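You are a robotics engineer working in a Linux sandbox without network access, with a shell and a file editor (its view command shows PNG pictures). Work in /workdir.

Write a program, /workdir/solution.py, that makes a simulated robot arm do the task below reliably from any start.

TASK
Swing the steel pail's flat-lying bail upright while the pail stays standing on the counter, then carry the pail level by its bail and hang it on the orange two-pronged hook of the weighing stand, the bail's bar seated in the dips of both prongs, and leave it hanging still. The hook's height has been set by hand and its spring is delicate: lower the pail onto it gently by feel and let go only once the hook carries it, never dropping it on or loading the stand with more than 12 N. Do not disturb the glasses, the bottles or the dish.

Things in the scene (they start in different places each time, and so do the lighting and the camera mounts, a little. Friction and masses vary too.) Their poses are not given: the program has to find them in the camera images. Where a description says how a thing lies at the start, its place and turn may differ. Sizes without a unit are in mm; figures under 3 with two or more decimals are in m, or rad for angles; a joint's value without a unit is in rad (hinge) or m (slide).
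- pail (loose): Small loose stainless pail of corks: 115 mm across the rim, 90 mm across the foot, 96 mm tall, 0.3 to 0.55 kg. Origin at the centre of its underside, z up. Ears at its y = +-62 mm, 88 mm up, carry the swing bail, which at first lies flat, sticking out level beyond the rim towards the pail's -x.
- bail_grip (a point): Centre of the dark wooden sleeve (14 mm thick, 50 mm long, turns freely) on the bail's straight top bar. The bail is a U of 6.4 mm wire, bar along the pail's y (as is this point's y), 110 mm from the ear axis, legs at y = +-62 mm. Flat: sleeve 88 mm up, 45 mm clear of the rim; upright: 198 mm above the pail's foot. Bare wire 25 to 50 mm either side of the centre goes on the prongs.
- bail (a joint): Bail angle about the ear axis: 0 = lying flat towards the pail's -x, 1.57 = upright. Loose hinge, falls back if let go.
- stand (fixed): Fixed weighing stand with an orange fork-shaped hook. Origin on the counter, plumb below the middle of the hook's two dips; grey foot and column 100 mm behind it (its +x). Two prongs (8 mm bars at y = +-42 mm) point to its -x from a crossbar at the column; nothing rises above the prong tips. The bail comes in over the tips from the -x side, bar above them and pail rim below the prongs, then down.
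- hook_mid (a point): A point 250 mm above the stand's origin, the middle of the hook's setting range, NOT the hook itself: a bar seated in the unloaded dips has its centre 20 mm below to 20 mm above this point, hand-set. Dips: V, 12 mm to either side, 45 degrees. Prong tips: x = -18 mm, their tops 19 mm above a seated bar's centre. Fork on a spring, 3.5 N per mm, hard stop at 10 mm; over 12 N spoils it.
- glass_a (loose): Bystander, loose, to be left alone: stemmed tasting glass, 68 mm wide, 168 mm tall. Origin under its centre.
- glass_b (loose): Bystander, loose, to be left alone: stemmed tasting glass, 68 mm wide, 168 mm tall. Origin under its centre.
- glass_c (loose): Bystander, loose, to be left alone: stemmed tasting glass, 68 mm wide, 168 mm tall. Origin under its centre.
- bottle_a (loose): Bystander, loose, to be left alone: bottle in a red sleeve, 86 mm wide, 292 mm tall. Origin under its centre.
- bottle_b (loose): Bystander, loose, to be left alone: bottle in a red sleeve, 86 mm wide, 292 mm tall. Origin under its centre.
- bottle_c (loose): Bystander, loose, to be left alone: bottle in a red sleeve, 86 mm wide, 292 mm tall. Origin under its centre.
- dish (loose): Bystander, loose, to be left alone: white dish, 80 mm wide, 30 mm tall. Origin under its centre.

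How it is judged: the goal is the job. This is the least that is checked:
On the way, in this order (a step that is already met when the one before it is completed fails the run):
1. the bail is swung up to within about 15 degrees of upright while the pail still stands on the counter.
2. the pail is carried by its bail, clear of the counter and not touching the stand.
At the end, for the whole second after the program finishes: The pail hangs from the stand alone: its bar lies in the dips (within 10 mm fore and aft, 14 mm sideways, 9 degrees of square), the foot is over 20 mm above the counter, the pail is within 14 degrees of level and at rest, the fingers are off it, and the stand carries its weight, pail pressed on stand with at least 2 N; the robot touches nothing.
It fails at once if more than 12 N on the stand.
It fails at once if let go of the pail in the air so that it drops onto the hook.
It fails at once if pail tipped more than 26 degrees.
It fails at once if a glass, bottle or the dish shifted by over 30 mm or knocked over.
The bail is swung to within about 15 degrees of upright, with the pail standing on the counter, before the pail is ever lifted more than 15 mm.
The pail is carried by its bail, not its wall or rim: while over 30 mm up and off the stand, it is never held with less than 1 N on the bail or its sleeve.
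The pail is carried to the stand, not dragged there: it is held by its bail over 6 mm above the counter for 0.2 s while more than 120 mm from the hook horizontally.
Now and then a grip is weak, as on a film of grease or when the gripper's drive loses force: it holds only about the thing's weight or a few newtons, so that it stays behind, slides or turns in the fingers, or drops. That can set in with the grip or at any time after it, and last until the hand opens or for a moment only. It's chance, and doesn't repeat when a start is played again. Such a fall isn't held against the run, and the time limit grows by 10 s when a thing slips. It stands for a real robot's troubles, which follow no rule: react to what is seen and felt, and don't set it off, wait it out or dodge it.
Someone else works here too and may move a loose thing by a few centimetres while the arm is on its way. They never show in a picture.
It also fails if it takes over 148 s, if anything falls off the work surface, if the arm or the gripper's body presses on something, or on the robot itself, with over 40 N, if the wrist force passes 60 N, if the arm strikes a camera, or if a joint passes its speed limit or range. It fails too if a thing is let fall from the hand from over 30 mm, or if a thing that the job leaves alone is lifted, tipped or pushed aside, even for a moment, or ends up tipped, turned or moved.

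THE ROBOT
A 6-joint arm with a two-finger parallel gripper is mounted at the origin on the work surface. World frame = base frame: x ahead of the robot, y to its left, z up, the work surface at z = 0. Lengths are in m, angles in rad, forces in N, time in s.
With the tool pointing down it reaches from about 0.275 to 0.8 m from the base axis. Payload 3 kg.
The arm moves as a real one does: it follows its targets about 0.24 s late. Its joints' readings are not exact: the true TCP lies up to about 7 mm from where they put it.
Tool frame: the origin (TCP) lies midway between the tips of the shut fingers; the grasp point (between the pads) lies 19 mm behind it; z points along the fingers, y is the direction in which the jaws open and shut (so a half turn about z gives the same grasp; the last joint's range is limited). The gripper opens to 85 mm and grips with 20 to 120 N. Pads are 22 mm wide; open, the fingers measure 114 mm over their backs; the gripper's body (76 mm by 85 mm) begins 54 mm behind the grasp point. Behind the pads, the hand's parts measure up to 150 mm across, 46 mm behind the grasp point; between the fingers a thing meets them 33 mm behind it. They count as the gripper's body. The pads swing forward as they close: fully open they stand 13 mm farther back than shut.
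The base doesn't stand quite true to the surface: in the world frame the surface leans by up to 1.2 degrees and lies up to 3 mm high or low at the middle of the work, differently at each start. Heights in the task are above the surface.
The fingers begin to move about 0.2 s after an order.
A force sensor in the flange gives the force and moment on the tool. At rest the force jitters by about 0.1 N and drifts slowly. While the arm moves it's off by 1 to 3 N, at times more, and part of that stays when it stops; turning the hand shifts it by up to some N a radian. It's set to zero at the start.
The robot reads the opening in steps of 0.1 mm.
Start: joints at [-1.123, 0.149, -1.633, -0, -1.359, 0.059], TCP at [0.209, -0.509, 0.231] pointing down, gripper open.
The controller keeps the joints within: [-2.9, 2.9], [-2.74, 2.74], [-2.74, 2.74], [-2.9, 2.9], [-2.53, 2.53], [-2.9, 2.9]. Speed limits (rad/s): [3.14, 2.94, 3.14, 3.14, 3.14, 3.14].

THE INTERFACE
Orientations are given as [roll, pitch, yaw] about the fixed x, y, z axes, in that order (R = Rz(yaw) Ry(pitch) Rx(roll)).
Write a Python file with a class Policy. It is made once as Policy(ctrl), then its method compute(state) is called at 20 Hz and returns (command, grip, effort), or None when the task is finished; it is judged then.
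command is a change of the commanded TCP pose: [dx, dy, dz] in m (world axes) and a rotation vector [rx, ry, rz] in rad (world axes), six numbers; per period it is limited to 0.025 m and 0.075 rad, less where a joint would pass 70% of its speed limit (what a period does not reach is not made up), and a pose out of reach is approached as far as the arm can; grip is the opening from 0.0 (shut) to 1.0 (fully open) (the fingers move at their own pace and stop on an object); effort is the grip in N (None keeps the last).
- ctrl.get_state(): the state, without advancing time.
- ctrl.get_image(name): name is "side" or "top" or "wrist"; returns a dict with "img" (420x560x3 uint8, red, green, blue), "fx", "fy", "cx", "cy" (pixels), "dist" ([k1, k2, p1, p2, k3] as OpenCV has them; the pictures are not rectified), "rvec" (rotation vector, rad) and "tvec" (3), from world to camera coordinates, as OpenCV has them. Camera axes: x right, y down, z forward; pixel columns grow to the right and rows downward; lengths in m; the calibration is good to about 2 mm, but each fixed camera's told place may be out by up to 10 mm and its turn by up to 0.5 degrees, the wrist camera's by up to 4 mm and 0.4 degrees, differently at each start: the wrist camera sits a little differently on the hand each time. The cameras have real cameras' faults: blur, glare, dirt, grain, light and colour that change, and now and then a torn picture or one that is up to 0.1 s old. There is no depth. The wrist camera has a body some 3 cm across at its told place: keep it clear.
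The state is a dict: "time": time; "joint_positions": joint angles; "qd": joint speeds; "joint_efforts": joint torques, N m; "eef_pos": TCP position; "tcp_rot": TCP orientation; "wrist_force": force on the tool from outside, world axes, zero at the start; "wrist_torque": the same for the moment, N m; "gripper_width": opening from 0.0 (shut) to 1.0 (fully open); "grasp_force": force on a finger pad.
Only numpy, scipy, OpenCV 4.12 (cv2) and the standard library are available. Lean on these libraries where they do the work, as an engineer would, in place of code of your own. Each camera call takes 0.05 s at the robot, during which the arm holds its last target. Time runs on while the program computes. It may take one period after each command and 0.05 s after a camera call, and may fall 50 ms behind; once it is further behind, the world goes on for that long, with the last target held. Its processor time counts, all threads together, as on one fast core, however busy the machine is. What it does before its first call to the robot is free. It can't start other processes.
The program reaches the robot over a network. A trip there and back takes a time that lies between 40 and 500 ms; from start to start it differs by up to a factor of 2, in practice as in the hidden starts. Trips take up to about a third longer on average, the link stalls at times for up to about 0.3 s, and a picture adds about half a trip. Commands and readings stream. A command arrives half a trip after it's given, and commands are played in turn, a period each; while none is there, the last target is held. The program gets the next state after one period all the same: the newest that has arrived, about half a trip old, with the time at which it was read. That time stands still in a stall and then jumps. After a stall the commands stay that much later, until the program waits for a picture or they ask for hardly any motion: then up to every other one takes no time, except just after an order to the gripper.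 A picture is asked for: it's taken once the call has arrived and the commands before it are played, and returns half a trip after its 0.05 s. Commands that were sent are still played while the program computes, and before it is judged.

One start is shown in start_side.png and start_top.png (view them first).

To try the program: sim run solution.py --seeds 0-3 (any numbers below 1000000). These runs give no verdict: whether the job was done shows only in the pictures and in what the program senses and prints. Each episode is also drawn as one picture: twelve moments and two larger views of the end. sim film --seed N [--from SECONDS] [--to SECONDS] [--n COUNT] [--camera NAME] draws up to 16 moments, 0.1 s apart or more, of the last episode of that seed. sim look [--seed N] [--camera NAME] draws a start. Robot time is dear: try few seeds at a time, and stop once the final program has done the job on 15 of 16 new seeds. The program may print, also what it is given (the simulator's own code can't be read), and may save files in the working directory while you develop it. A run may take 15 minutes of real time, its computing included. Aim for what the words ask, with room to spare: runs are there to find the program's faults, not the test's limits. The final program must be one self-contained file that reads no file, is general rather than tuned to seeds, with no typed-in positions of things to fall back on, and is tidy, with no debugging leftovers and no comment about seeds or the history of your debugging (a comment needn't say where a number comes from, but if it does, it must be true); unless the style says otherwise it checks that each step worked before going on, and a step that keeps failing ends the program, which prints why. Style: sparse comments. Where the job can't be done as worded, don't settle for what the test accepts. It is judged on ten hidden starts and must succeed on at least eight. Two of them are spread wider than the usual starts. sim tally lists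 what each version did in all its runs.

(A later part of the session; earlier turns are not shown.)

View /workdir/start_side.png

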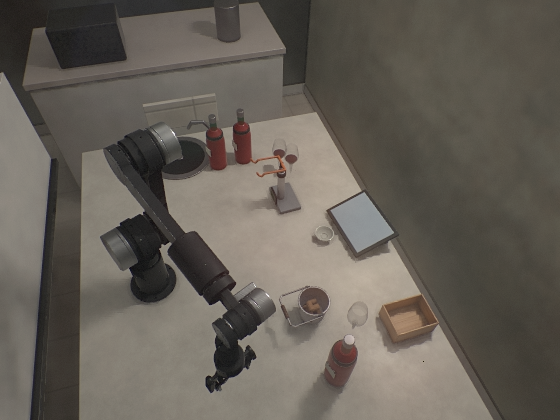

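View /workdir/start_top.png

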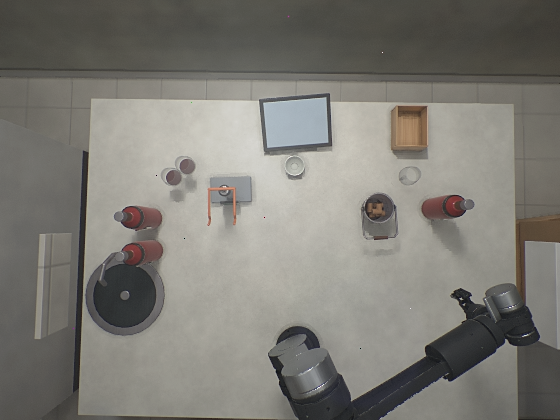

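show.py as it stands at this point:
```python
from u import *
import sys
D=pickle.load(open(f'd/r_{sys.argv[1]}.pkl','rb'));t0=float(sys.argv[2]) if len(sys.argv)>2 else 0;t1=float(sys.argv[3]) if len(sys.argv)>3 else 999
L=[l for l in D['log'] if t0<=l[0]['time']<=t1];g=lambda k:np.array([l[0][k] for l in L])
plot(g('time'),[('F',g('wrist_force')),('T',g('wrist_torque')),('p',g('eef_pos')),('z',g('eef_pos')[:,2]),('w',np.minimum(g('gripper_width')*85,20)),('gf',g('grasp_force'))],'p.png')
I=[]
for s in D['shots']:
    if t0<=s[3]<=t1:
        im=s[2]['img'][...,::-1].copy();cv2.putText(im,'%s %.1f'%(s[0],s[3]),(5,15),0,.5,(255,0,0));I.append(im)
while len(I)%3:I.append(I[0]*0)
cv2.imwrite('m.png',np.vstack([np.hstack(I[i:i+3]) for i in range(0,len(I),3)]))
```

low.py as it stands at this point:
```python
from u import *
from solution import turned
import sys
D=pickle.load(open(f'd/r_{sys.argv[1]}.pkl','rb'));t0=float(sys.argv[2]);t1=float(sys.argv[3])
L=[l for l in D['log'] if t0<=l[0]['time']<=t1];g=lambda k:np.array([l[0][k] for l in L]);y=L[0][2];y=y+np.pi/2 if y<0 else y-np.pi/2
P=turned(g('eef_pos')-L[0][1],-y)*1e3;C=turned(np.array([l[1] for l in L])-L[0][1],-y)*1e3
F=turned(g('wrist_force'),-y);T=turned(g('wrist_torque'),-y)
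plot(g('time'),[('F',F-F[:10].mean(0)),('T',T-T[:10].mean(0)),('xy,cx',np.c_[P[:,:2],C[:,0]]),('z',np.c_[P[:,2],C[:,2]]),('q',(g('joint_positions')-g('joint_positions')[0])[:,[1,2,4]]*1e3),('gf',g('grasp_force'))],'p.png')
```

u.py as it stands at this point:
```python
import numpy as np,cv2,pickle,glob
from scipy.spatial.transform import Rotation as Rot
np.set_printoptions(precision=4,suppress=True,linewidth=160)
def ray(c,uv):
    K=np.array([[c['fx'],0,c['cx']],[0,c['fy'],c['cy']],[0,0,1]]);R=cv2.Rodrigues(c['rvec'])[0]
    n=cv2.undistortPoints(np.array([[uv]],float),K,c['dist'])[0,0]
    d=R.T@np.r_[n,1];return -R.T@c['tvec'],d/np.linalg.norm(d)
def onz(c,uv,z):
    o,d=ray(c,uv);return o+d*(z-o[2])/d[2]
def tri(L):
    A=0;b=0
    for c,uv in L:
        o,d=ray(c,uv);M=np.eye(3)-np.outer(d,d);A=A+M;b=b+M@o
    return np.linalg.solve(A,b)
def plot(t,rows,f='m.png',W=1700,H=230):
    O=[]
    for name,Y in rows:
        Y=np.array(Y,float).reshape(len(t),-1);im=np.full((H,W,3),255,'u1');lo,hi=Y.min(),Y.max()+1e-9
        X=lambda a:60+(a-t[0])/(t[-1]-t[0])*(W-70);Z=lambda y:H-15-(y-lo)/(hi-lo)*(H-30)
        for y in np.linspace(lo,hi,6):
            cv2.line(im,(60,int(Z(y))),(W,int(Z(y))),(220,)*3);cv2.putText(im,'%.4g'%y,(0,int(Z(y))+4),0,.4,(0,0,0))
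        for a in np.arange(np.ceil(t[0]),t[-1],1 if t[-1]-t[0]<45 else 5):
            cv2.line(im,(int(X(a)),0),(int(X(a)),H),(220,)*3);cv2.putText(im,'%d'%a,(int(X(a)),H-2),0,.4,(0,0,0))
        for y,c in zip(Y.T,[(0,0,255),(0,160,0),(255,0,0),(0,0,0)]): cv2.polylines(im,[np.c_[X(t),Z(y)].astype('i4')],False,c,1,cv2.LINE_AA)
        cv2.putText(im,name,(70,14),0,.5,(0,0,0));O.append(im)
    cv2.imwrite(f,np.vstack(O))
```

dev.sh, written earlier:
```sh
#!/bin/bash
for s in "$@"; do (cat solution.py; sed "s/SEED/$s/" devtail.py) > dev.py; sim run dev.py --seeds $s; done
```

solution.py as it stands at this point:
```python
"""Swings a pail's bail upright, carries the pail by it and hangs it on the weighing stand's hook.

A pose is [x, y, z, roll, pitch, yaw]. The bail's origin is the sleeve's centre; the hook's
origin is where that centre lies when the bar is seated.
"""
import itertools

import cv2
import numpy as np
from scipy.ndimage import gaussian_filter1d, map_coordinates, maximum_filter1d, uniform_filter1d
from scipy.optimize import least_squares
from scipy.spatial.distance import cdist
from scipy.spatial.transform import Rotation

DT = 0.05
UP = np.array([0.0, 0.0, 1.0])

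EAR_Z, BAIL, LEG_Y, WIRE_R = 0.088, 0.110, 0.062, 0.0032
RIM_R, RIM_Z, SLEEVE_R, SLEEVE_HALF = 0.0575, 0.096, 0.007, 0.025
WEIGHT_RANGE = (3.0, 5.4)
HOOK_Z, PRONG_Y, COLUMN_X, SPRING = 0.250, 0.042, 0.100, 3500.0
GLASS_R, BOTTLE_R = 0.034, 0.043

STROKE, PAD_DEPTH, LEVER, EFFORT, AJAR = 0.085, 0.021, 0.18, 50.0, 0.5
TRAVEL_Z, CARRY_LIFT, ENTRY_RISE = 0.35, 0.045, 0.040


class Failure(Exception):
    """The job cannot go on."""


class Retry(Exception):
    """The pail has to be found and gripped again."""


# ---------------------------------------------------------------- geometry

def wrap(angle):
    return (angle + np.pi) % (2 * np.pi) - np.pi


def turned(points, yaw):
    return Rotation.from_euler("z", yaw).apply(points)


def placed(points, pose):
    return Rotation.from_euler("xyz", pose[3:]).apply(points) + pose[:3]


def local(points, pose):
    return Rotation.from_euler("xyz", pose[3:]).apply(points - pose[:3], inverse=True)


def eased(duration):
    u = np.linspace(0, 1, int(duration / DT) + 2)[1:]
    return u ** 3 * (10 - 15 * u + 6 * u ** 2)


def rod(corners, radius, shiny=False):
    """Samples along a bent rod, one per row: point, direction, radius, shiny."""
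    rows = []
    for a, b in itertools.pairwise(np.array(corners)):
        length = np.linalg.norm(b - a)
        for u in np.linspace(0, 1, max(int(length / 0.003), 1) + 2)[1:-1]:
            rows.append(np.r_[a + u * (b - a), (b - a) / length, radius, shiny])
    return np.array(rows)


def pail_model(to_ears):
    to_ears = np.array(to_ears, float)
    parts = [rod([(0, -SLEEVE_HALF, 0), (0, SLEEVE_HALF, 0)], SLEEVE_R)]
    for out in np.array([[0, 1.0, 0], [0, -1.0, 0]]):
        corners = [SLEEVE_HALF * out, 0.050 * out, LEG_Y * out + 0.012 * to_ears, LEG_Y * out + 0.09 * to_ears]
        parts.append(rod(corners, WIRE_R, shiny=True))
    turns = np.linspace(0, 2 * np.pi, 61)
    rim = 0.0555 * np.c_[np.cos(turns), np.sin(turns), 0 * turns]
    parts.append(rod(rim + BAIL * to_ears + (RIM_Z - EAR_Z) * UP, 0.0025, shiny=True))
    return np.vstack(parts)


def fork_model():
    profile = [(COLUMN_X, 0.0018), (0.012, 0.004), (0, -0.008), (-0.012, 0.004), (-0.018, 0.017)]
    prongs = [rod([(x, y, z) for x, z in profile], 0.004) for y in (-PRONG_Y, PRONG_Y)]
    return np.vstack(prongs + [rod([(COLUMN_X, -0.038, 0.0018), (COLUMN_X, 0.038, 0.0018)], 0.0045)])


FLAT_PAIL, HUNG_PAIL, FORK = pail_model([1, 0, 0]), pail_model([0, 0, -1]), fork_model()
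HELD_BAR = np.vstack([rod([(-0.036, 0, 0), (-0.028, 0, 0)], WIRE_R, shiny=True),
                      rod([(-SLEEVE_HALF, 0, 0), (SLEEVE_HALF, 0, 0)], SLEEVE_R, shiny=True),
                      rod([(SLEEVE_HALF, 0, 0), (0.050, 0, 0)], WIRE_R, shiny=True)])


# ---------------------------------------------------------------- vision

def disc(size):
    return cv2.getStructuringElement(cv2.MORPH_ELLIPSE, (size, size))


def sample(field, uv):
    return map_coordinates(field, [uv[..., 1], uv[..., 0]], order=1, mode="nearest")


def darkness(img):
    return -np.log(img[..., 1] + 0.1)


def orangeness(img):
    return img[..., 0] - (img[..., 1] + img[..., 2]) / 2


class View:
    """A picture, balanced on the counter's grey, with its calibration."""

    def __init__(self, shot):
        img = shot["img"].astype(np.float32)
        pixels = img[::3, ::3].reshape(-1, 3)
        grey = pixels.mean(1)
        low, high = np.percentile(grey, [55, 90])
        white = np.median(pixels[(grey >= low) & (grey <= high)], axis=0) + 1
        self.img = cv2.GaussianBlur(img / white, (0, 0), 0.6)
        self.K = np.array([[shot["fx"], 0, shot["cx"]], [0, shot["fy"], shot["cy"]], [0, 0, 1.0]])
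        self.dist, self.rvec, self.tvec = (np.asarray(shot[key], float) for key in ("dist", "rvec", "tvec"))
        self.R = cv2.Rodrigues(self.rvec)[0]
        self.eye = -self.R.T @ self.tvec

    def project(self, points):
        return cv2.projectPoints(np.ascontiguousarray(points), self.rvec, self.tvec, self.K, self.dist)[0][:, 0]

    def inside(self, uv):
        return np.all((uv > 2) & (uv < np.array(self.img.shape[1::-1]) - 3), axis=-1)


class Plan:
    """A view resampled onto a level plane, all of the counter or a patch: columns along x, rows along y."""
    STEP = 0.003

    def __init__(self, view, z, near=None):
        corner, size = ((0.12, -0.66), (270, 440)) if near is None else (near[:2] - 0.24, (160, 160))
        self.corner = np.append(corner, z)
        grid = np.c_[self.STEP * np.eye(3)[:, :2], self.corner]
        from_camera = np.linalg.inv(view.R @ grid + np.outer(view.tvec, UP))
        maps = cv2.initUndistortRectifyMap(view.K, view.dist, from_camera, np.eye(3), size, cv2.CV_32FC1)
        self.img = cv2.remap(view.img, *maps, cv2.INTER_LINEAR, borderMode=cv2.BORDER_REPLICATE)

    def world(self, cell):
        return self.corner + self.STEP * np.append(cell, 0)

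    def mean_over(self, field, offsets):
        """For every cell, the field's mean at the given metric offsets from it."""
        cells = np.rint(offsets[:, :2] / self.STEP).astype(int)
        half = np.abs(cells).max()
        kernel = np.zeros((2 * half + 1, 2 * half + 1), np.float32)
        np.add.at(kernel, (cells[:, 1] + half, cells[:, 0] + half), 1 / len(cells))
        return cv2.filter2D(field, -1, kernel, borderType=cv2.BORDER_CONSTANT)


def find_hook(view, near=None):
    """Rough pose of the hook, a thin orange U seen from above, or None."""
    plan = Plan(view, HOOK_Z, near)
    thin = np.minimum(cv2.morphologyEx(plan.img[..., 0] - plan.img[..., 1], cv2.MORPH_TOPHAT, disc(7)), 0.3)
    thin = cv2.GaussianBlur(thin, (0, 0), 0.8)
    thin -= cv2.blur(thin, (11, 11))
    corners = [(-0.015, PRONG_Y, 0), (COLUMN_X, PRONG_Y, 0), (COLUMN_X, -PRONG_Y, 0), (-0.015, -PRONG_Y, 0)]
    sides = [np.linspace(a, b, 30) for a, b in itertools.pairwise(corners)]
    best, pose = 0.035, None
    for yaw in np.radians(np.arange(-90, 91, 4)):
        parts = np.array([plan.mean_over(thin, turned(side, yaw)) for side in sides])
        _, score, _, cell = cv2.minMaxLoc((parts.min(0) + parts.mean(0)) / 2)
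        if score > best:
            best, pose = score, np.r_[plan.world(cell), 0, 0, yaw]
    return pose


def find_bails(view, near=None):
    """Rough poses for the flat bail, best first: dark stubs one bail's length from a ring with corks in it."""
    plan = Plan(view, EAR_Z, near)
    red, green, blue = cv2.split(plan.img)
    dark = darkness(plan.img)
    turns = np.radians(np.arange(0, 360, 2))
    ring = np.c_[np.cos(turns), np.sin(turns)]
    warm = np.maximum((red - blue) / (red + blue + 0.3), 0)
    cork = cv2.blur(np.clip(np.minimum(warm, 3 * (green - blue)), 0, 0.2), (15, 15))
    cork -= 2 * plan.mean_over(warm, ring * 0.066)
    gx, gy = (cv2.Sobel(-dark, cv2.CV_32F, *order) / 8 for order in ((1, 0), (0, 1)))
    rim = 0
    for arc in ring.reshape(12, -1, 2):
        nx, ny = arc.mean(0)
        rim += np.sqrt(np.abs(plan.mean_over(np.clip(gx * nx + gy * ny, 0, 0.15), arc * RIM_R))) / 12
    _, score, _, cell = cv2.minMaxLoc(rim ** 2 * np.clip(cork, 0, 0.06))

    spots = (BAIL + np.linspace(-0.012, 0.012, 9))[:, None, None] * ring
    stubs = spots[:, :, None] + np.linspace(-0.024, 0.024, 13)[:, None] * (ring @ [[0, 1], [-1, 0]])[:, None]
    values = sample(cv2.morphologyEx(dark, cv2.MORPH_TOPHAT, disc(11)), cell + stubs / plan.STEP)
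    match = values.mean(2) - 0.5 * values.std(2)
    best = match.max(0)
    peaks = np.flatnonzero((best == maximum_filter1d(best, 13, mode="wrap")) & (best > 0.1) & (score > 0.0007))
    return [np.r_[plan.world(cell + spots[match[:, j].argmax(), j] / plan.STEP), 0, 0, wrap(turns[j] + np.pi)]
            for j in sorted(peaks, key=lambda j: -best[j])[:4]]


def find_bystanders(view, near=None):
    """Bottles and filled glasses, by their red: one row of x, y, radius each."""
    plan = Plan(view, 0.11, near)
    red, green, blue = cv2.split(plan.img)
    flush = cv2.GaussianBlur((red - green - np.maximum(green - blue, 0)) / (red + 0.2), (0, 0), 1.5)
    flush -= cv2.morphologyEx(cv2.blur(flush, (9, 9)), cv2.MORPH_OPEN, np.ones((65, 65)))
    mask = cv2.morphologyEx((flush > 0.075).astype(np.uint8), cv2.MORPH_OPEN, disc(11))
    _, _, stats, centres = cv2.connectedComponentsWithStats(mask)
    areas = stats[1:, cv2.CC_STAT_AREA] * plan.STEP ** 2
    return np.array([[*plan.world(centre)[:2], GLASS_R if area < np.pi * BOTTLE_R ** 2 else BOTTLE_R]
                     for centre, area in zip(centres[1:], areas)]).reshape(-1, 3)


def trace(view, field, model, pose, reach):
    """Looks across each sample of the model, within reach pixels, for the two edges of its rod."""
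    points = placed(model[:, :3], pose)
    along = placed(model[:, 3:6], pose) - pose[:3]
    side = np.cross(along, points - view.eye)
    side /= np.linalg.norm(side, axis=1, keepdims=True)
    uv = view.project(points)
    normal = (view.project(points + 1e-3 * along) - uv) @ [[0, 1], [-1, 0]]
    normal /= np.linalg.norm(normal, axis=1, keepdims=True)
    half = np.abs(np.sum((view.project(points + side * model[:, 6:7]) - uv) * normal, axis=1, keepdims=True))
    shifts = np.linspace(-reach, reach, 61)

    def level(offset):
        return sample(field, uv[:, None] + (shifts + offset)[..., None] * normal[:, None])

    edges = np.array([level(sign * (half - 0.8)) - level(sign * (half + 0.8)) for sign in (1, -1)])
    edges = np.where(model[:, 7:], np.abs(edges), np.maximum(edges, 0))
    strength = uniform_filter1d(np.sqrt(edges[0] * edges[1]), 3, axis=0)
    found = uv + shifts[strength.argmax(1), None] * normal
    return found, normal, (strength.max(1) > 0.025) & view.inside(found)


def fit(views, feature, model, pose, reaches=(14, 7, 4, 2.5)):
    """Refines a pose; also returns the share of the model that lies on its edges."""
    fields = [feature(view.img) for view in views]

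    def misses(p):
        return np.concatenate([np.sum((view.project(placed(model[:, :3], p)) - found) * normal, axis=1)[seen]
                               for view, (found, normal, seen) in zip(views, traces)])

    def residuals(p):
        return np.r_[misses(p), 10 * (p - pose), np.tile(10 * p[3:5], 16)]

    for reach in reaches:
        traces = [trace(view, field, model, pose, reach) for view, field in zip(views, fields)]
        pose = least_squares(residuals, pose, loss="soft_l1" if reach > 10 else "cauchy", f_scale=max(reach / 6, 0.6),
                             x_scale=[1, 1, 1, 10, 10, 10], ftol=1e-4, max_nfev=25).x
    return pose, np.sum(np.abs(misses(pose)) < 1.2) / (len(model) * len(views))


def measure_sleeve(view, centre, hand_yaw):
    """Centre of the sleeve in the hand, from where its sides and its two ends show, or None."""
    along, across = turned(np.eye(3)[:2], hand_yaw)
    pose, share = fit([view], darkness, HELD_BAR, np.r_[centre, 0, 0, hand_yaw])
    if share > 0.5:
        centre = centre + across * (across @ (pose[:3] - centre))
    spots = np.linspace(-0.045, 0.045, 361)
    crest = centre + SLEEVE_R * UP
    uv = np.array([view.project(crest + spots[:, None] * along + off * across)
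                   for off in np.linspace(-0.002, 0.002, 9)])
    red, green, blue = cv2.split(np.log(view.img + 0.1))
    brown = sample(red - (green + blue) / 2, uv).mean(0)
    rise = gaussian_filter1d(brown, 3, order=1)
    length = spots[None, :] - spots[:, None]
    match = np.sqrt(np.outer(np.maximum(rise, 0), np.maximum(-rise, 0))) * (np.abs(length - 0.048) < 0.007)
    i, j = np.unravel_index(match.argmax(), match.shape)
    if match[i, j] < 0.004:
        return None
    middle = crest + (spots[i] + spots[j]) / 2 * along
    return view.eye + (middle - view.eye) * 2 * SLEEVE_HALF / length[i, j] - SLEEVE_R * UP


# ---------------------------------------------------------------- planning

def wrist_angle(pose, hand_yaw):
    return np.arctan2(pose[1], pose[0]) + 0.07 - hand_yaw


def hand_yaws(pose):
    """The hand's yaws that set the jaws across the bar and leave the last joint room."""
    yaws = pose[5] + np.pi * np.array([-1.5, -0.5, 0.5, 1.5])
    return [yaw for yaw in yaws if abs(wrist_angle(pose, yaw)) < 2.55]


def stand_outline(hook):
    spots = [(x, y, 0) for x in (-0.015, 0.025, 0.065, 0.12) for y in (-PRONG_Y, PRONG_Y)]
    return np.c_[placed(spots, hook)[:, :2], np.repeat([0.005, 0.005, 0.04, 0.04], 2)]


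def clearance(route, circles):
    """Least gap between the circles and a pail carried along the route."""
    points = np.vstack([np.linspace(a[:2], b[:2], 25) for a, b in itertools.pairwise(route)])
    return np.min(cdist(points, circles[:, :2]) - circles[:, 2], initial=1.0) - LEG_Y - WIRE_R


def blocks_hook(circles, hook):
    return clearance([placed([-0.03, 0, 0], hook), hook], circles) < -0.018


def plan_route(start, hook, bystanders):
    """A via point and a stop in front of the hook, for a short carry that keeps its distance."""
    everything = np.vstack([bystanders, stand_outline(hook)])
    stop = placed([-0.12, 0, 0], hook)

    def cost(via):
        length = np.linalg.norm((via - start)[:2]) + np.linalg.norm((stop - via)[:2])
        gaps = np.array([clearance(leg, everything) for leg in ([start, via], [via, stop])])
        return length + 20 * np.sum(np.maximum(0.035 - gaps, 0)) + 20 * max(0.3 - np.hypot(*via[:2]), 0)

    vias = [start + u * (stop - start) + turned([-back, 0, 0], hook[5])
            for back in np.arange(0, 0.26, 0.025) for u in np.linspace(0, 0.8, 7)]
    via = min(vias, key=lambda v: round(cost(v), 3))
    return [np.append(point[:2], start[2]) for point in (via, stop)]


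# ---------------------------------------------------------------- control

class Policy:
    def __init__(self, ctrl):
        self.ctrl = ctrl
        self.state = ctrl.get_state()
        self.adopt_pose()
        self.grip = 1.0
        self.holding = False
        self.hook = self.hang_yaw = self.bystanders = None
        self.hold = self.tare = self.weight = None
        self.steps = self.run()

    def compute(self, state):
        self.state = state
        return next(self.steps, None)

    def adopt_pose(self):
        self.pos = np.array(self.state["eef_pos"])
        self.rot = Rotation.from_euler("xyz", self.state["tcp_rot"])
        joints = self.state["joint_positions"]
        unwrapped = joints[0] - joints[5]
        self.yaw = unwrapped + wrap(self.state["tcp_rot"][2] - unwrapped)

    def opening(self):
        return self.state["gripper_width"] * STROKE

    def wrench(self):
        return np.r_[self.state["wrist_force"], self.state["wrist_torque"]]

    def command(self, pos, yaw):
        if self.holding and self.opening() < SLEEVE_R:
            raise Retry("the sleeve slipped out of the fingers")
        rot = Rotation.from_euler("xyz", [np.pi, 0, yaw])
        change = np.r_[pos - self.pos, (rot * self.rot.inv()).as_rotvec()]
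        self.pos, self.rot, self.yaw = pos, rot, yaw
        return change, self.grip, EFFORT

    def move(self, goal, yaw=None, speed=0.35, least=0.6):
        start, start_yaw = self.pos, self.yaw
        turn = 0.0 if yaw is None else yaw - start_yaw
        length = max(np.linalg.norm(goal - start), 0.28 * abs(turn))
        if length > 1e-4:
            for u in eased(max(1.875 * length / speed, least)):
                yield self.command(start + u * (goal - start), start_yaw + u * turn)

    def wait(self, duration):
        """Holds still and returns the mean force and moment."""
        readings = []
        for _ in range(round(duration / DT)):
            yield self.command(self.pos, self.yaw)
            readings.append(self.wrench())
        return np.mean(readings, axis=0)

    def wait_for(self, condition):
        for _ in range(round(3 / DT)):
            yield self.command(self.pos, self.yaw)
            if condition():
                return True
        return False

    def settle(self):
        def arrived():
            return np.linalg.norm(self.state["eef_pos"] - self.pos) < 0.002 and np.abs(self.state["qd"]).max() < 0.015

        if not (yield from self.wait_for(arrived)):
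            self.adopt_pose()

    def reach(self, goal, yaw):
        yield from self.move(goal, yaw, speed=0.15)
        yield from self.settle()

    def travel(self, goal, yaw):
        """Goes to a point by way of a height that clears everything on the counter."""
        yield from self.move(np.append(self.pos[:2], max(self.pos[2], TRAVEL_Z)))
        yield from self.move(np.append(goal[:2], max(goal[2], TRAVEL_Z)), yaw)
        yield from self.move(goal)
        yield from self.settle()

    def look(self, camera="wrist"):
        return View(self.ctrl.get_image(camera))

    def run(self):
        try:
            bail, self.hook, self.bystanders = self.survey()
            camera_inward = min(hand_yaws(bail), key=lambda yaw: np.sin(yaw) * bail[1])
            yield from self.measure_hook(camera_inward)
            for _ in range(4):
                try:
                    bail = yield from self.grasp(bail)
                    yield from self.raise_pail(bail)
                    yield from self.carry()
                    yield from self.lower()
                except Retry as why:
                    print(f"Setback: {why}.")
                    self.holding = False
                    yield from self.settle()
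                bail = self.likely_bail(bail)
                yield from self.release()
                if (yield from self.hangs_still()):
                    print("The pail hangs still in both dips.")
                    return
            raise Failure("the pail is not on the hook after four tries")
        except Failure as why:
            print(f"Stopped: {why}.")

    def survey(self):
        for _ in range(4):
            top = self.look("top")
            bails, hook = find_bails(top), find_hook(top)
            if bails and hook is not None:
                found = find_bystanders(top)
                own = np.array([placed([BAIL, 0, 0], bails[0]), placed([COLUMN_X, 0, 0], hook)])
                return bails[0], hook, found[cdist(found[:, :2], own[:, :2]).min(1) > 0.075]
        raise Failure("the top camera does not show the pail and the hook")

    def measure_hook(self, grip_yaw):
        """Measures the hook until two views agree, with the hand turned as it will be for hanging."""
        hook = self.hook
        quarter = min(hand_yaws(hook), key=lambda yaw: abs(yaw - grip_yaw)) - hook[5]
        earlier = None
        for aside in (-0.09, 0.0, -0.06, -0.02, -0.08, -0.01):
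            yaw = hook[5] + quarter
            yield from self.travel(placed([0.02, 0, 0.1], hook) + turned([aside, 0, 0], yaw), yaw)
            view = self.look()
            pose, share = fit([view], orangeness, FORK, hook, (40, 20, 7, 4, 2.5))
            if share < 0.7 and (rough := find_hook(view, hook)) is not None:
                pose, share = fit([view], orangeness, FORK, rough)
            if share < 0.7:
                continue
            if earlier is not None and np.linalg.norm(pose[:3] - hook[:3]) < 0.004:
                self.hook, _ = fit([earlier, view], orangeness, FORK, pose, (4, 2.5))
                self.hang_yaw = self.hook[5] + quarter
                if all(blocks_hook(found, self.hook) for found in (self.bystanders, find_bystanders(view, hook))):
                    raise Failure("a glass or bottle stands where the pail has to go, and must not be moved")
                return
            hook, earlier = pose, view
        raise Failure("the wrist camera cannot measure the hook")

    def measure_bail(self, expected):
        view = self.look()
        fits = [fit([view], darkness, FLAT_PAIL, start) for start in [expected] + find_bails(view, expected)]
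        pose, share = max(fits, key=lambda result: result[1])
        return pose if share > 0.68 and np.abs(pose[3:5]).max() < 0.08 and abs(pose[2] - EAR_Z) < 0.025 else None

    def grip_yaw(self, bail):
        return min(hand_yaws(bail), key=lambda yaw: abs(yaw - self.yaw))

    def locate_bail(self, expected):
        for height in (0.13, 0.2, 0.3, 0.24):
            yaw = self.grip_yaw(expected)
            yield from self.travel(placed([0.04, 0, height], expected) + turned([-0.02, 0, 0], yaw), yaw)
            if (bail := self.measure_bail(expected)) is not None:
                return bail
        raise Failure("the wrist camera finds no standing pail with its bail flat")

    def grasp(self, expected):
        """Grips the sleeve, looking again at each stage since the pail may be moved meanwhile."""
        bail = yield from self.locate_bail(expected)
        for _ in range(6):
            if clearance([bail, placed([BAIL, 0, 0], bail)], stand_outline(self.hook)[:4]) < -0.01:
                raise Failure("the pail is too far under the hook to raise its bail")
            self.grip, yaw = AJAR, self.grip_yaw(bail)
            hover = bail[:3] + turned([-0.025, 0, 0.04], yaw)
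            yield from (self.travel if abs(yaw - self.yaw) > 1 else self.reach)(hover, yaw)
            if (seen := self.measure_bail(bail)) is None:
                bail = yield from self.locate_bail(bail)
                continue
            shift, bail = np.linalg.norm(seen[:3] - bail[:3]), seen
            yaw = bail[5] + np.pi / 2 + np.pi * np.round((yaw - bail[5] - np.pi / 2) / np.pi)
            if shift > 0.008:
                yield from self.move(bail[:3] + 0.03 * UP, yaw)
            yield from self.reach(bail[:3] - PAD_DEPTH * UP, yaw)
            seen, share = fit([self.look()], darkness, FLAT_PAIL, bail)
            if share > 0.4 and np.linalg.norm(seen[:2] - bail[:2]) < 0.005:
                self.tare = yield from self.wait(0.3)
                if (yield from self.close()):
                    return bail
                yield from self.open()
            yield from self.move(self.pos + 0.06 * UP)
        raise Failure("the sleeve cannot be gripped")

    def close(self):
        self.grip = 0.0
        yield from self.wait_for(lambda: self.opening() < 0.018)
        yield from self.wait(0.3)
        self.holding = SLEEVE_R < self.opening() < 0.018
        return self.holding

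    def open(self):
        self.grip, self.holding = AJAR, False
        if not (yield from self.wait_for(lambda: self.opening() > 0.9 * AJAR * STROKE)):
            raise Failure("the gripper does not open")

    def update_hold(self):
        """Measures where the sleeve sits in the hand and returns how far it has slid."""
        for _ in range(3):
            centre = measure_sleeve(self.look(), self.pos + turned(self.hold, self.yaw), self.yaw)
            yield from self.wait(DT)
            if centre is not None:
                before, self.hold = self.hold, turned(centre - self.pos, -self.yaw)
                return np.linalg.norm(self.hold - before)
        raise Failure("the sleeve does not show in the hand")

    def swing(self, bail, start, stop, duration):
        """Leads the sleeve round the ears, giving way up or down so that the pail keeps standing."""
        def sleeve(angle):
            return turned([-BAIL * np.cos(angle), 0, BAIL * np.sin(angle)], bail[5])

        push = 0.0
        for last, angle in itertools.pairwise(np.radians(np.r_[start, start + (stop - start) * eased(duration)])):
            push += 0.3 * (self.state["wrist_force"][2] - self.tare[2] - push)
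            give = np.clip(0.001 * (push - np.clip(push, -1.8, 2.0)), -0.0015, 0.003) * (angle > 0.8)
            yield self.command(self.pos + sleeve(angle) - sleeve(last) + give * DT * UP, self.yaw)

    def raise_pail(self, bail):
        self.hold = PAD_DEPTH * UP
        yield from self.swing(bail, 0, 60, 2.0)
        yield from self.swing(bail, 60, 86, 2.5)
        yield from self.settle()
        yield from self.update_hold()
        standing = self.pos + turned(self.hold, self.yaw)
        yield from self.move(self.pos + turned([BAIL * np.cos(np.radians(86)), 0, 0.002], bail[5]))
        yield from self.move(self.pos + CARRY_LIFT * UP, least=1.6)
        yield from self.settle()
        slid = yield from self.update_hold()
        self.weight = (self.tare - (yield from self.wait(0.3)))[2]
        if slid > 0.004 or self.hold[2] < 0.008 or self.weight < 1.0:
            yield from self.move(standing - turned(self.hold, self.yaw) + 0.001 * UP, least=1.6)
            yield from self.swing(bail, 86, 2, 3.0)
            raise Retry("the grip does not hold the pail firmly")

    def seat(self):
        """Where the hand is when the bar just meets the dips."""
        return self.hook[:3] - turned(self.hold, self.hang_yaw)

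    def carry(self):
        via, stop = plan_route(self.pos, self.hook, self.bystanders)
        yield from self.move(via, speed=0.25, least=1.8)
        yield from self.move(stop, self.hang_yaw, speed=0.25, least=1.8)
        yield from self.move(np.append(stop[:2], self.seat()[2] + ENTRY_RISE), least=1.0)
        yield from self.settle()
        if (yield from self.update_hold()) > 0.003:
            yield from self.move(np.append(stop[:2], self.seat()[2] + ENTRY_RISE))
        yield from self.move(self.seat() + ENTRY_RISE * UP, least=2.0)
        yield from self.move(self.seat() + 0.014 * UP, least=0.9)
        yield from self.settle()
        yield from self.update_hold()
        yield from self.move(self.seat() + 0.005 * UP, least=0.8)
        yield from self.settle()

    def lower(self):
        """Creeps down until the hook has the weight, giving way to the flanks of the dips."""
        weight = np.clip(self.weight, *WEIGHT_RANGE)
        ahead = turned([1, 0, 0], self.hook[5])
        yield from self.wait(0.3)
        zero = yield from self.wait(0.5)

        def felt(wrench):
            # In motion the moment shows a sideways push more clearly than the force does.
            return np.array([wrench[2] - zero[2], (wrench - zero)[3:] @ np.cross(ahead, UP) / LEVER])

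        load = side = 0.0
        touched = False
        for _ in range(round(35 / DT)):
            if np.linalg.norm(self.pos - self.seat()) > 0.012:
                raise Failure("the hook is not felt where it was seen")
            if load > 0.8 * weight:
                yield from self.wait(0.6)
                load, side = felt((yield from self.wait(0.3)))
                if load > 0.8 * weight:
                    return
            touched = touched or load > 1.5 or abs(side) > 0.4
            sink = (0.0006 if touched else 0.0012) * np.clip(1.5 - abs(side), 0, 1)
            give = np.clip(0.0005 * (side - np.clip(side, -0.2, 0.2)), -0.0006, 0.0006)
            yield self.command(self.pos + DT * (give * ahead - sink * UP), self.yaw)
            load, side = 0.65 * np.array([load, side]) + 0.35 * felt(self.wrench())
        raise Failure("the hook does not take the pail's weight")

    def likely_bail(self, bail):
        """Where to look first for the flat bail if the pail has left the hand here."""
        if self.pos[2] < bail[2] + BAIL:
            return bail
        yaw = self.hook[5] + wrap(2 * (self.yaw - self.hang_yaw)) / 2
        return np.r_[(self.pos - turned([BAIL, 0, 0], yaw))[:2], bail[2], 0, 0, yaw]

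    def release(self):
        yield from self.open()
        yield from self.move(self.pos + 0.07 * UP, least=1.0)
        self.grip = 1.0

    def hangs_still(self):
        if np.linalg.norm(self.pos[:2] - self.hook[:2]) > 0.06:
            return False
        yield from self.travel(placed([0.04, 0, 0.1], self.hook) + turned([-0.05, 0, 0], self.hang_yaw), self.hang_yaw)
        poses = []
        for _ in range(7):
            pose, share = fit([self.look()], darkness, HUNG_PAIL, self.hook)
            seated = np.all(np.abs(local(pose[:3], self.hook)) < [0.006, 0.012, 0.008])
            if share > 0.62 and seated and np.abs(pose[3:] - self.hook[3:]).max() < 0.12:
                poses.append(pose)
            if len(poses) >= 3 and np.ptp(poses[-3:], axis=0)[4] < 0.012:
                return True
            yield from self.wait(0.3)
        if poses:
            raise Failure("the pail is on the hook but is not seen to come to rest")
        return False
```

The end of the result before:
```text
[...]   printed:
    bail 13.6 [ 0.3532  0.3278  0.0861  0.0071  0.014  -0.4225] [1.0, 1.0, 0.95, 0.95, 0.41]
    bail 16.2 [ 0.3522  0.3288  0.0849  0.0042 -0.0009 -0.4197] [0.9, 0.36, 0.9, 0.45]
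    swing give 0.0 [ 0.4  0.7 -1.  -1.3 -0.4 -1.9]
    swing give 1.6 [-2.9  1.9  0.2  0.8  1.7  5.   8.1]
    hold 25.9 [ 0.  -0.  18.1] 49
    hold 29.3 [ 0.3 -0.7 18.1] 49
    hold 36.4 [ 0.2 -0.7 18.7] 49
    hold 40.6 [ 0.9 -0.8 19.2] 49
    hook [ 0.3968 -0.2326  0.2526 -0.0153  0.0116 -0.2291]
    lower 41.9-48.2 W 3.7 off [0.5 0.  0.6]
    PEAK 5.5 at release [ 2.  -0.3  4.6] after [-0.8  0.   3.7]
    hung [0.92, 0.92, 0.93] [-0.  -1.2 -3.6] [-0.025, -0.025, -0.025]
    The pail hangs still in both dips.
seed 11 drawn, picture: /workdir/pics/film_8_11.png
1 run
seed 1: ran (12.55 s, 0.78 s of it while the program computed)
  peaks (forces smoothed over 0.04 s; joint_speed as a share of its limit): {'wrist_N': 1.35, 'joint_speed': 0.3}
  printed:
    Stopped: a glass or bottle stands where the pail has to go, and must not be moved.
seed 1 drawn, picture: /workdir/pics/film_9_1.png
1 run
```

```bash
cd /workdir; python3 show.py 3 26; python3 low.py 3 44.2 51; python3 -c "
from u import *
D=pickle.load(open('d/r_1.pkl','rb'));cv2.imwrite('b.png',np.hstack([s[2]['img'][...,::-1] for s in D['shots']]))"
```

View /workdir/p.png

View /workdir/m.png

View /workdir/b.png

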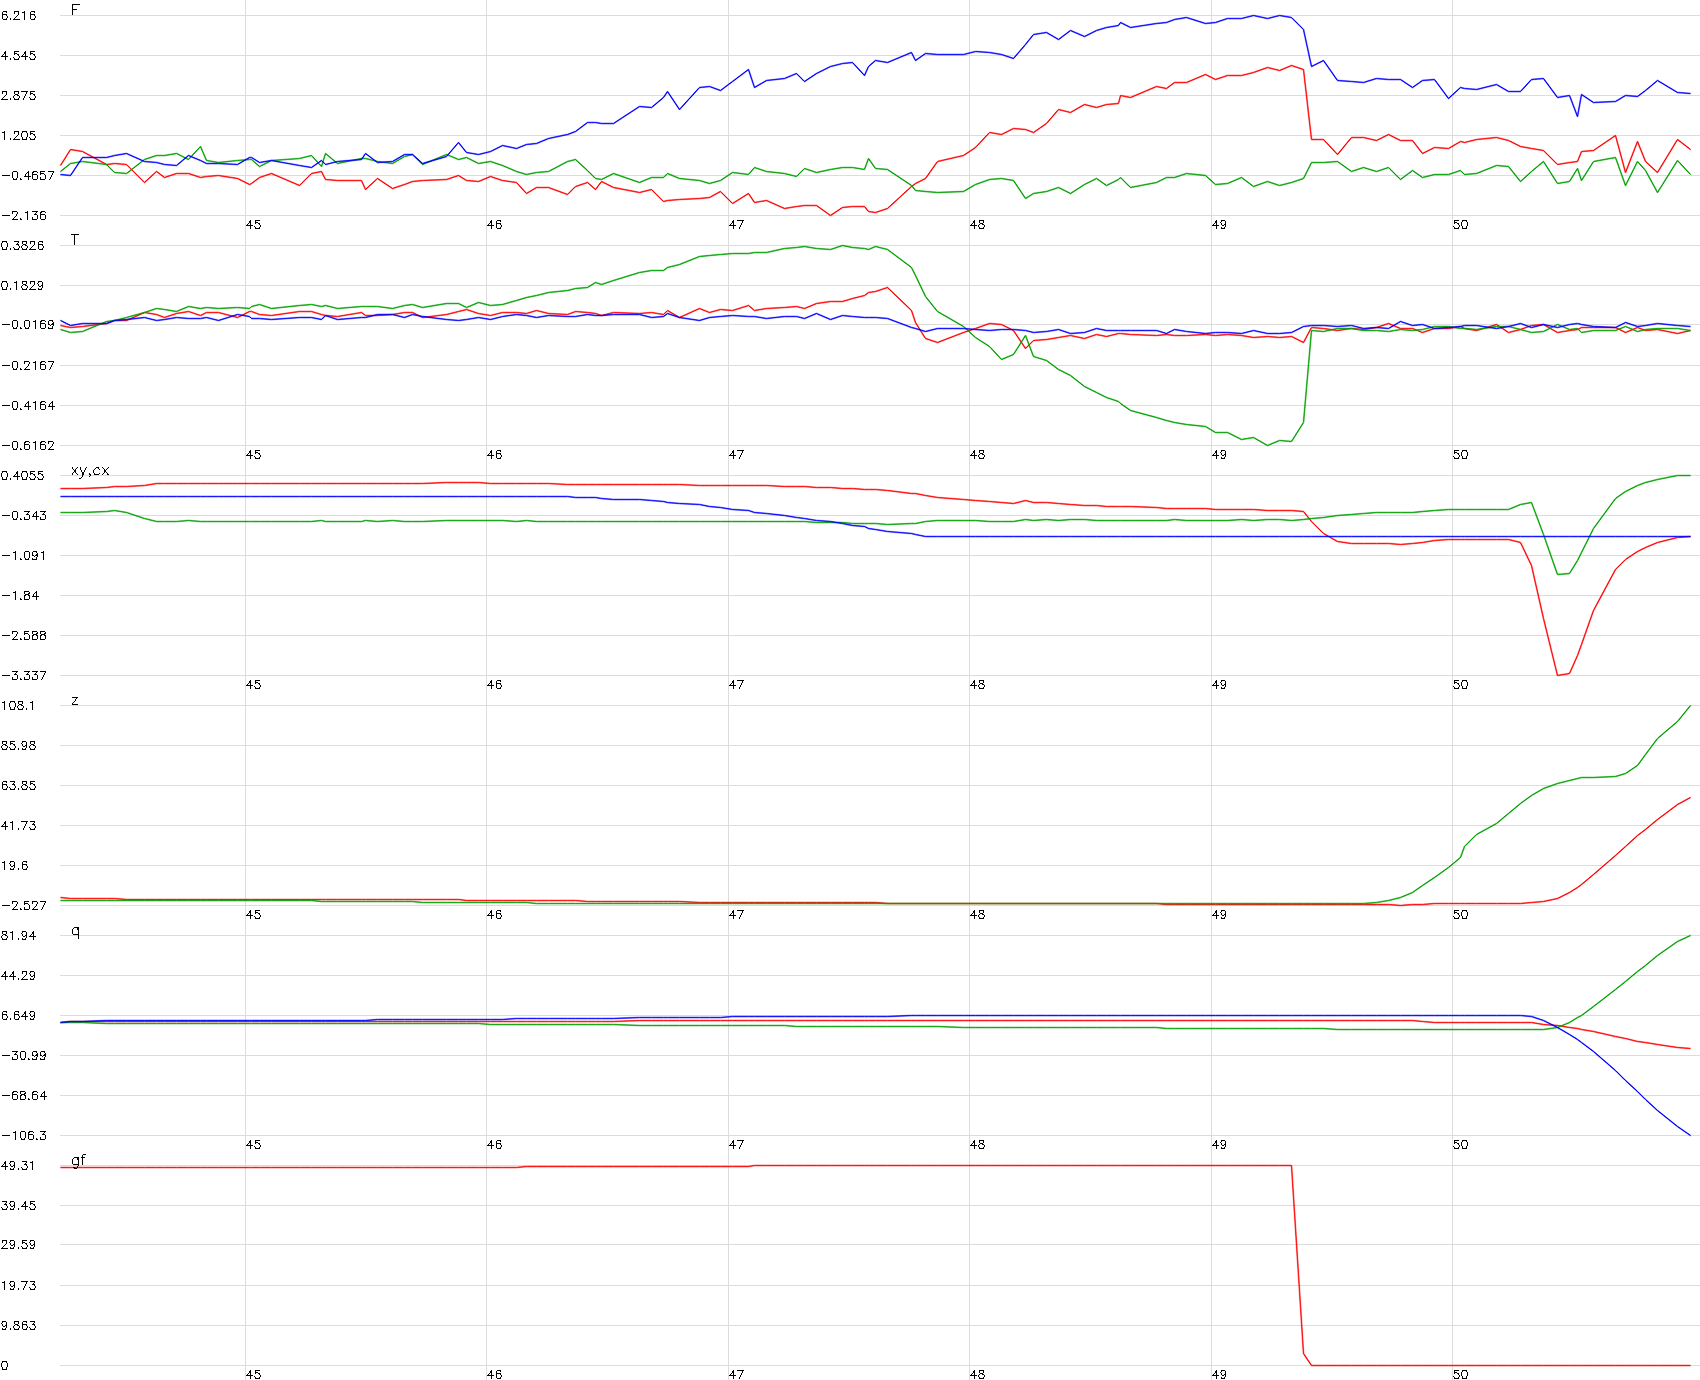

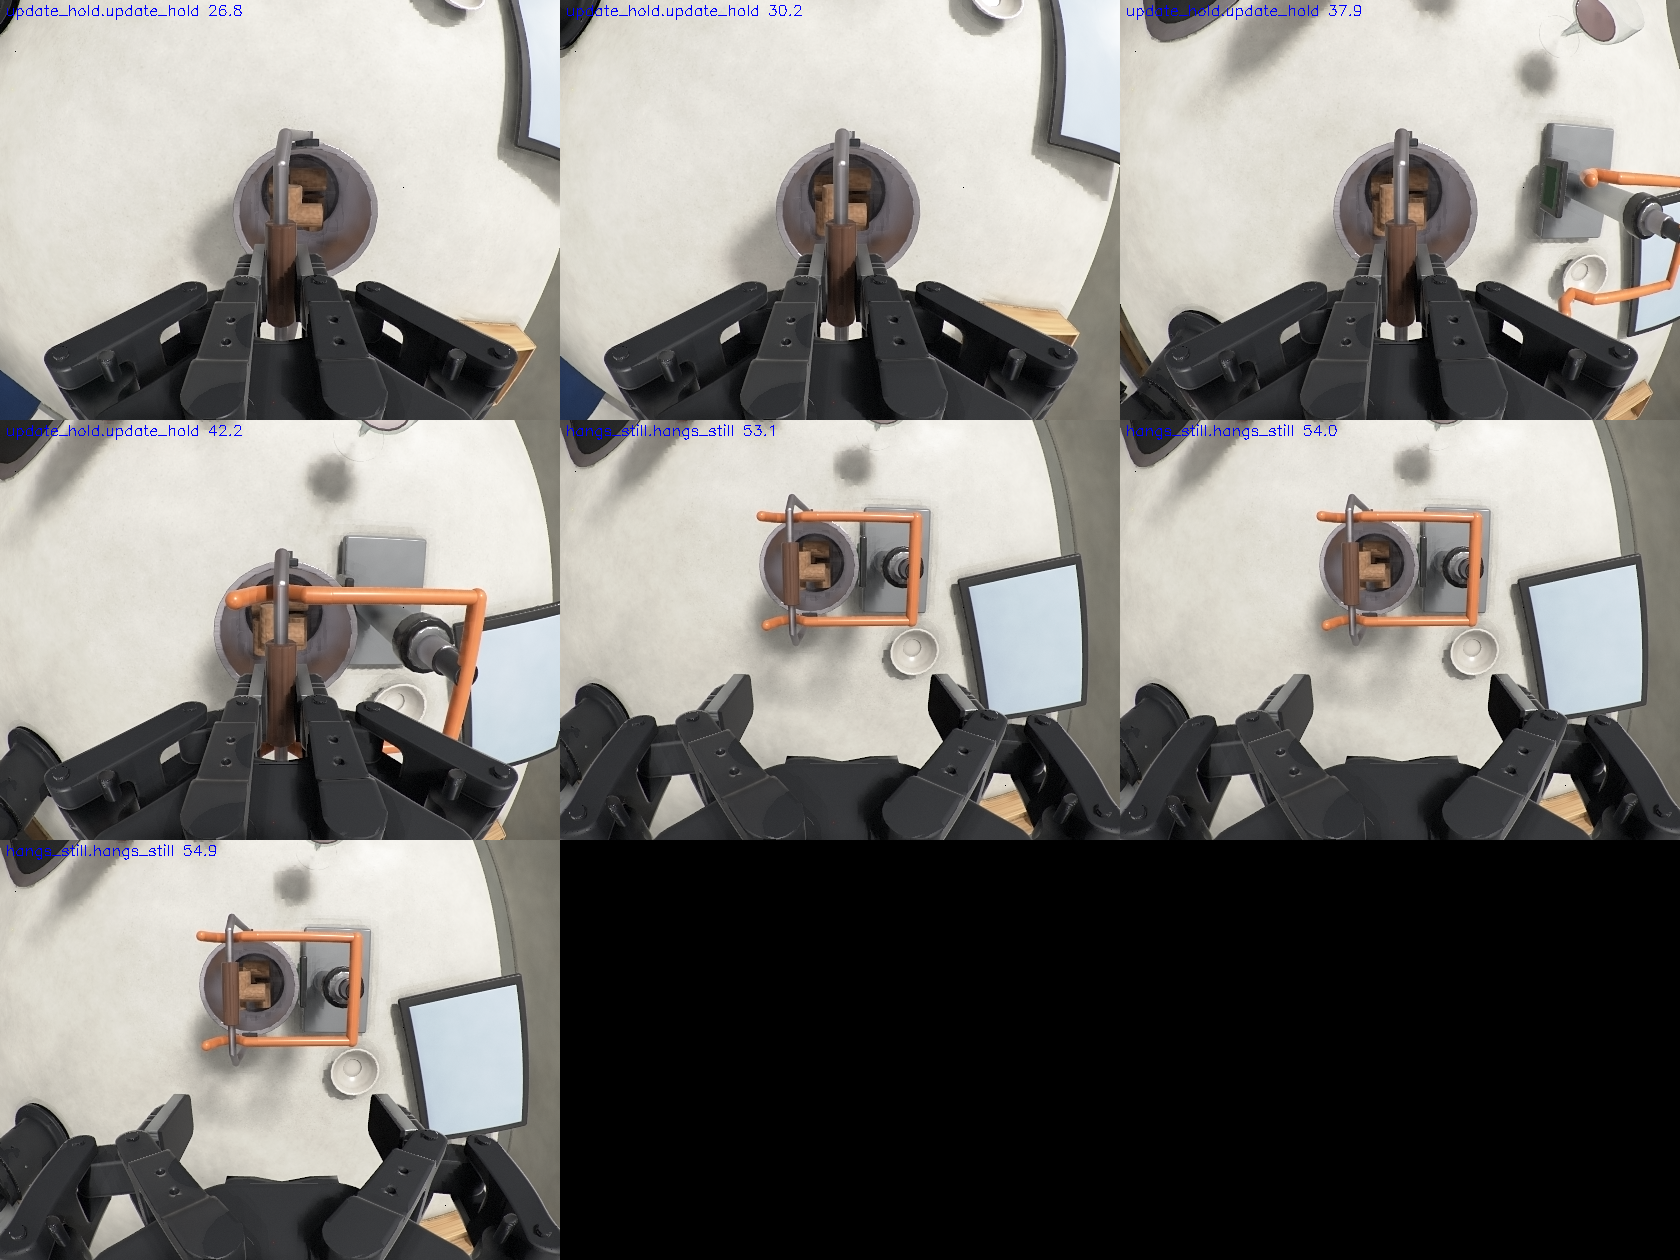

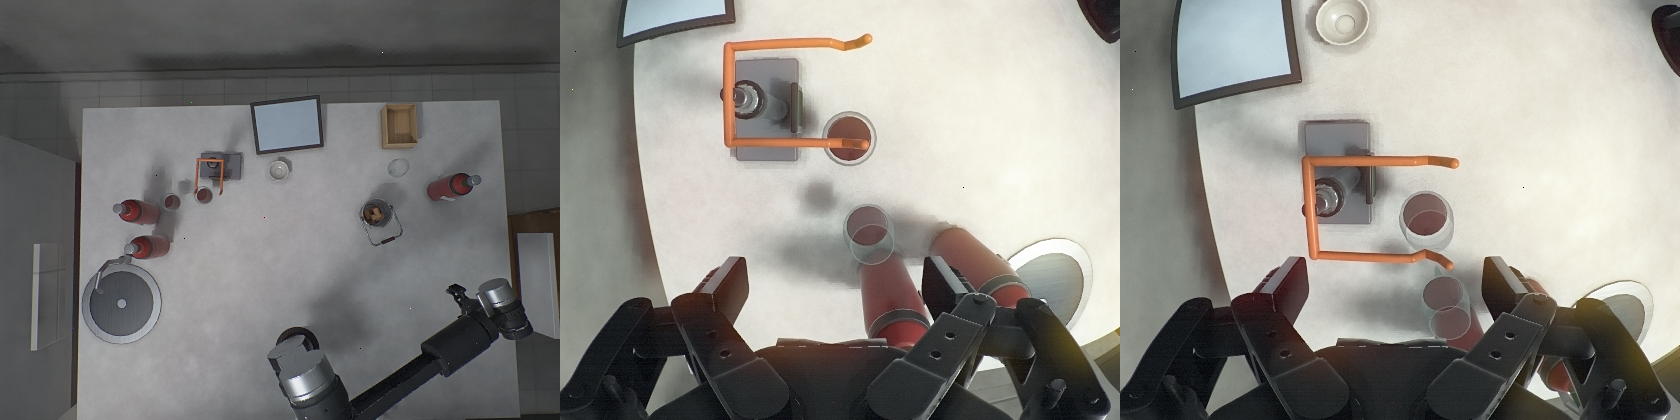

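```bash
cd /workdir; python3 - <<'E'
s=open('solution.py').read()
def R(a,b):
    global s
    assert a in s,a
    s=s.replace(a,b)
R("return turned([-BAIL * np.cos(angle), 0, BAIL * np.sin(angle)], bail[5])","return turned([-BAIL * np.cos(angle), 0, (BAIL + SLACK) * np.sin(angle)], bail[5])")
R("TRAVEL_Z, CARRY_LIFT, ENTRY_RISE = 0.35, 0.045, 0.040","TRAVEL_Z, SLACK, CARRY_LIFT, ENTRY_RISE = 0.35, 0.0013, 0.045, 0.040")
R('''        """Measures where the sleeve sits in the hand and returns how far it has slid."""
        for _ in range(3):
            centre = measure_sleeve(self.look(), self.pos''','''        """Measures where the sleeve sits in the hand and returns how far it has slid."""
        for _ in range(3):
            centre = measure_sleeve(self.look(), self.pos''')
R('''        return View(self.ctrl.get_image(camera))
''','''        self.view = View(self.ctrl.get_image(camera))
        return self.view
''')
R("self.hold = self.tare","self.view = self.hold = self.tare")
R('''        yield from self.move(self.pos + turned([BAIL * np.cos(np.radians(86)), 0, 0.002], bail[5]))
''','''        lean = pail_offset(self.view, standing, bail[5])
        if lean is None:
            lean = pail_offset(self.look(), standing, bail[5])
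        if lean is None or abs(lean) > 0.035:
            yield from self.swing(bail, 86, 2, 3.0)
            raise Retry("the bail is not seen upright over the pail")
        yield from self.move(self.pos + turned([lean, 0, lean ** 2 / (2 * BAIL) + 0.001], bail[5]), least=0.8)
''')
R('''# ---------------------------------------------------------------- planning
''','''def pail_offset(view, sleeve, yaw):
    """How far the pail's axis lies ahead of the raised sleeve, or None."""
    fits = [fit([view], darkness, HUNG_PAIL, np.r_[sleeve, 0, pitch, yaw]) for pitch in (0.04, -0.06, -0.16, -0.26)]
    pose, share = max(fits, key=lambda result: result[1])
    return -np.sin(pose[4]) * (BAIL + EAR_Z - RIM_Z) if share > 0.5 else None


# ---------------------------------------------------------------- planning
''')
R("self.seat() + 0.014 * UP","self.seat() + 0.018 * UP")
R("self.seat() + 0.005 * UP","self.seat() + 0.009 * UP")
R("self.seat()) > 0.012","self.seat()) > 0.013")
R("load > 0.8 * weight","load > 0.75 * weight")
R("(0.0006 if touched else 0.0012) * np.clip(1.5 - abs(side), 0, 1)","(0.0005 if touched else 0.001) * np.clip(1.5 - abs(side), 0, 1)")
R("np.clip(0.0005 * (side - np.clip(side, -0.2, 0.2)), -0.0006, 0.0006)","np.clip(0.0004 * (side - np.clip(side, -0.2, 0.2)), -0.0003, 0.0003)")
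open('solution.py','w').write(s)
E
cat >> devtail.py <<'E'
_po = pail_offset
def pail_offset(*a):
    r = _po(*a); print('lean', r, _Q[-4:]); return r
E
sed -i 's/z-BAIL\*/z-(BAIL+SLACK)*/' devtail.py
./dev.sh 4 13 16 18
```

```text
seed 4: ran (73.07 s, 1.1 s of it while the program computed)
  peaks (forces smoothed over 0.04 s; joint_speed as a share of its limit): {'wrist_N': 6.44, 'joint_speed': 0.28}
  printed:
    bail 13.8 [ 0.5461  0.2415  0.0921 -0.0088  0.0295 -0.6253] [1.0, 0.95, 0.95, 0.49, 0.48]
    bail 16.6 [ 0.5462  0.2421  0.0918 -0.0057  0.0234 -0.6216] [0.9, 0.49, 0.9, 0.39, 0.45]
    swing give -0.0 [ 2.7  2.3 -0.3 -1.7 -0.6 -1.6]
    swing give -0.9 [-1.8  1.1  1.5 -0.5 -1.9 -3.6 -4.8]
    hold 26.9 [ 1.4  0.2 21.6] 49
    lean 0.0003846660141886163 [0.64, 0.69, 0.49, 0.5]
    hold 30.9 [ 1.2 -0.1 21.6] 49
    hold 38.4 [ 2.3  0.6 22.7] 49
    hold 42.8 [ 2.4  0.6 22.1] 49
    hook [ 0.54   -0.235   0.2539 -0.0136  0.0357 -0.1984]
    lower 44.2-64.7 W 6.6 off [-1. -0.  3.]
    PEAK 7.6 at release [-4.9 -0.4  5.3] after [ 0.2 -0.5  3.7]
    hung [0.92, 0.91, 0.91] [ 0.4 -2.8 -3.5] [0.008, 0.009, 0.009]
    The pail hangs still in both dips.
seed 4 drawn, picture: /workdir/pics/film_10_4.png
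1 run
seed 13: ran (65.46 s, 1.09 s of it while the program computed)
  peaks (forces smoothed over 0.04 s; joint_speed as a share of its limit): {'wrist_N': 4.33, 'joint_speed': 0.25}; upsets: ['pail was moved 32 mm at 13.1 s']
  printed:
    bail 13.8 [ 0.4228 -0.18    0.0936  0.0016  0.0247 -0.1055] [1.0, 1.0, 0.33, 0.95, 0.42]
    bail 17.0 [ 0.4226 -0.1803  0.0942  0.0073  0.0253 -0.1035] [0.93, 0.92, 0.4, 0.39, 0.32]
    swing give -0.0 [ 2.2  1.9  2.  -1.4 -1.1 -1.9]
    swing give -0.9 [-1.4 -0.2 -2.  -2.1 -2.6 -2.3 -3.9]
    hold 28.5 [ 1.9 -0.  19.8] 49
    lean 0.00352158597064704 [0.6, 0.68, 0.42, 0.48]
    hold 32.8 [ 2.1 -0.  20.4] 49
    hold 40.4 [ 1.6 -0.  19.8] 49
    hold 45.2 [ 1.9 -1.6 19.8] 49
    hook [ 0.5628  0.1577  0.2723 -0.      0.0265 -0.3047]
    lower 46.8-56.5 W 4.0 off [-0.4 -0.   2.3]
    PEAK 4.7 at release [-0.1  1.3  4.2] after [-0.7  0.1  3.7]
    hung [0.9, 0.9, 0.89] [ 0.  -2.  -1.1] [-0.005, -0.004, -0.004]
    The pail hangs still in both dips.
seed 13 drawn, picture: /workdir/pics/film_11_13.png
1 run
seed 16: ran (57.89 s, 1.12 s of it while the program computed)
  peaks (forces smoothed over 0.04 s; joint_speed as a share of its limit): {'wrist_N': 3.96, 'joint_speed': 0.22}; upsets: ['pail was moved 20 mm at 11.8 s']
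  printed:
    bail 12.4 [ 0.5588 -0.133   0.0998 -0.011   0.0307  0.1371] [0.25, 0.95, 0.44, 0.38, 0.48]
    bail 14.9 [ 0.5589 -0.1326  0.0986 -0.0176  0.0173  0.1396] [0.9, 0.91, 0.39, 0.29, 0.4]
    swing give -0.0 [ 1.9  2.2  1.8 -0.5 -2.  -0.2]
    swing give -0.6 [ 0.2 -1.2 -2.2 -3.2 -2.7 -2.  -1.5]
    hold 24.7 [ 0.4 -0.  19.3] 49
    lean 0.004854452436358499 [0.51, 0.47, 0.67, 0.47]
    hold 28.5 [ 1.2 -0.  19.3] 49
    hold 34.9 [ 1.4 -0.  19.8] 49
    hold 39.2 [ 1.4 -0.  19.8] 49
    hook [ 0.531   0.0743  0.2681 -0.0193  0.0257  0.2039]
    lower 40.6-50.1 W 4.4 off [0.4 0.  2.5]
    PEAK 4.4 at release [0.8 1.  3.5] after [-0.9  0.9  3.8]
    hung [0.88, 0.88, 0.89] [ 0.  -1.8 -2.1] [-0.011, -0.01, -0.011]
    The pail hangs still in both dips.
seed 16 drawn, picture: /workdir/pics/film_12_16.png
1 run
seed 18: ran (70.93 s, 1.1 s of it while the program computed)
  peaks (forces smoothed over 0.04 s; joint_speed as a share of its limit): {'wrist_N': 6.64, 'joint_speed': 0.21}; upsets: ['pail was moved 35 mm at 15.2 s']
  printed:
    bail 13.5 [ 0.5263 -0.0934  0.097   0.0053  0.0078 -0.4979] [0.98, 0.99, 0.95, 0.95, 0.44]
    bail 16.1 [ 0.5569 -0.0767  0.0969  0.0077 -0.0045 -0.497 ] [0.23, 0.95, 0.4, 0.42, 0.32]
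    swing give -0.0 [ 1.   0.9  1.3 -2.6 -1.2 -0. ]
    swing give 1.5 [-0.4  0.1 -1.  -1.9  0.9  5.   5.2]
    hold 26.6 [ 0.9 -0.  19.3] 49
    lean 0.00919139998845834 [0.6, 0.73, 0.71, 0.48]
    hold 30.4 [ 0.9 -0.  19.3] 49
    hold 37.9 [ 1.6  0.4 20.4] 49
    hold 42.1 [ 1.1  0.4 19.8] 49
    hook [ 0.4772  0.0935  0.2396 -0.0077  0.0066  0.0356]
    lower 43.5-58.3 W 5.1 off [-0.1  0.   0.1]
    PEAK 8.3 at release [-3.2 -1.   6.7] after [-0.9 -0.2  3.1]
    Stopped: the pail is on the hook but is not seen to come to rest.
seed 18 drawn, picture: /workdir/pics/film_13_18.png
1 run
```

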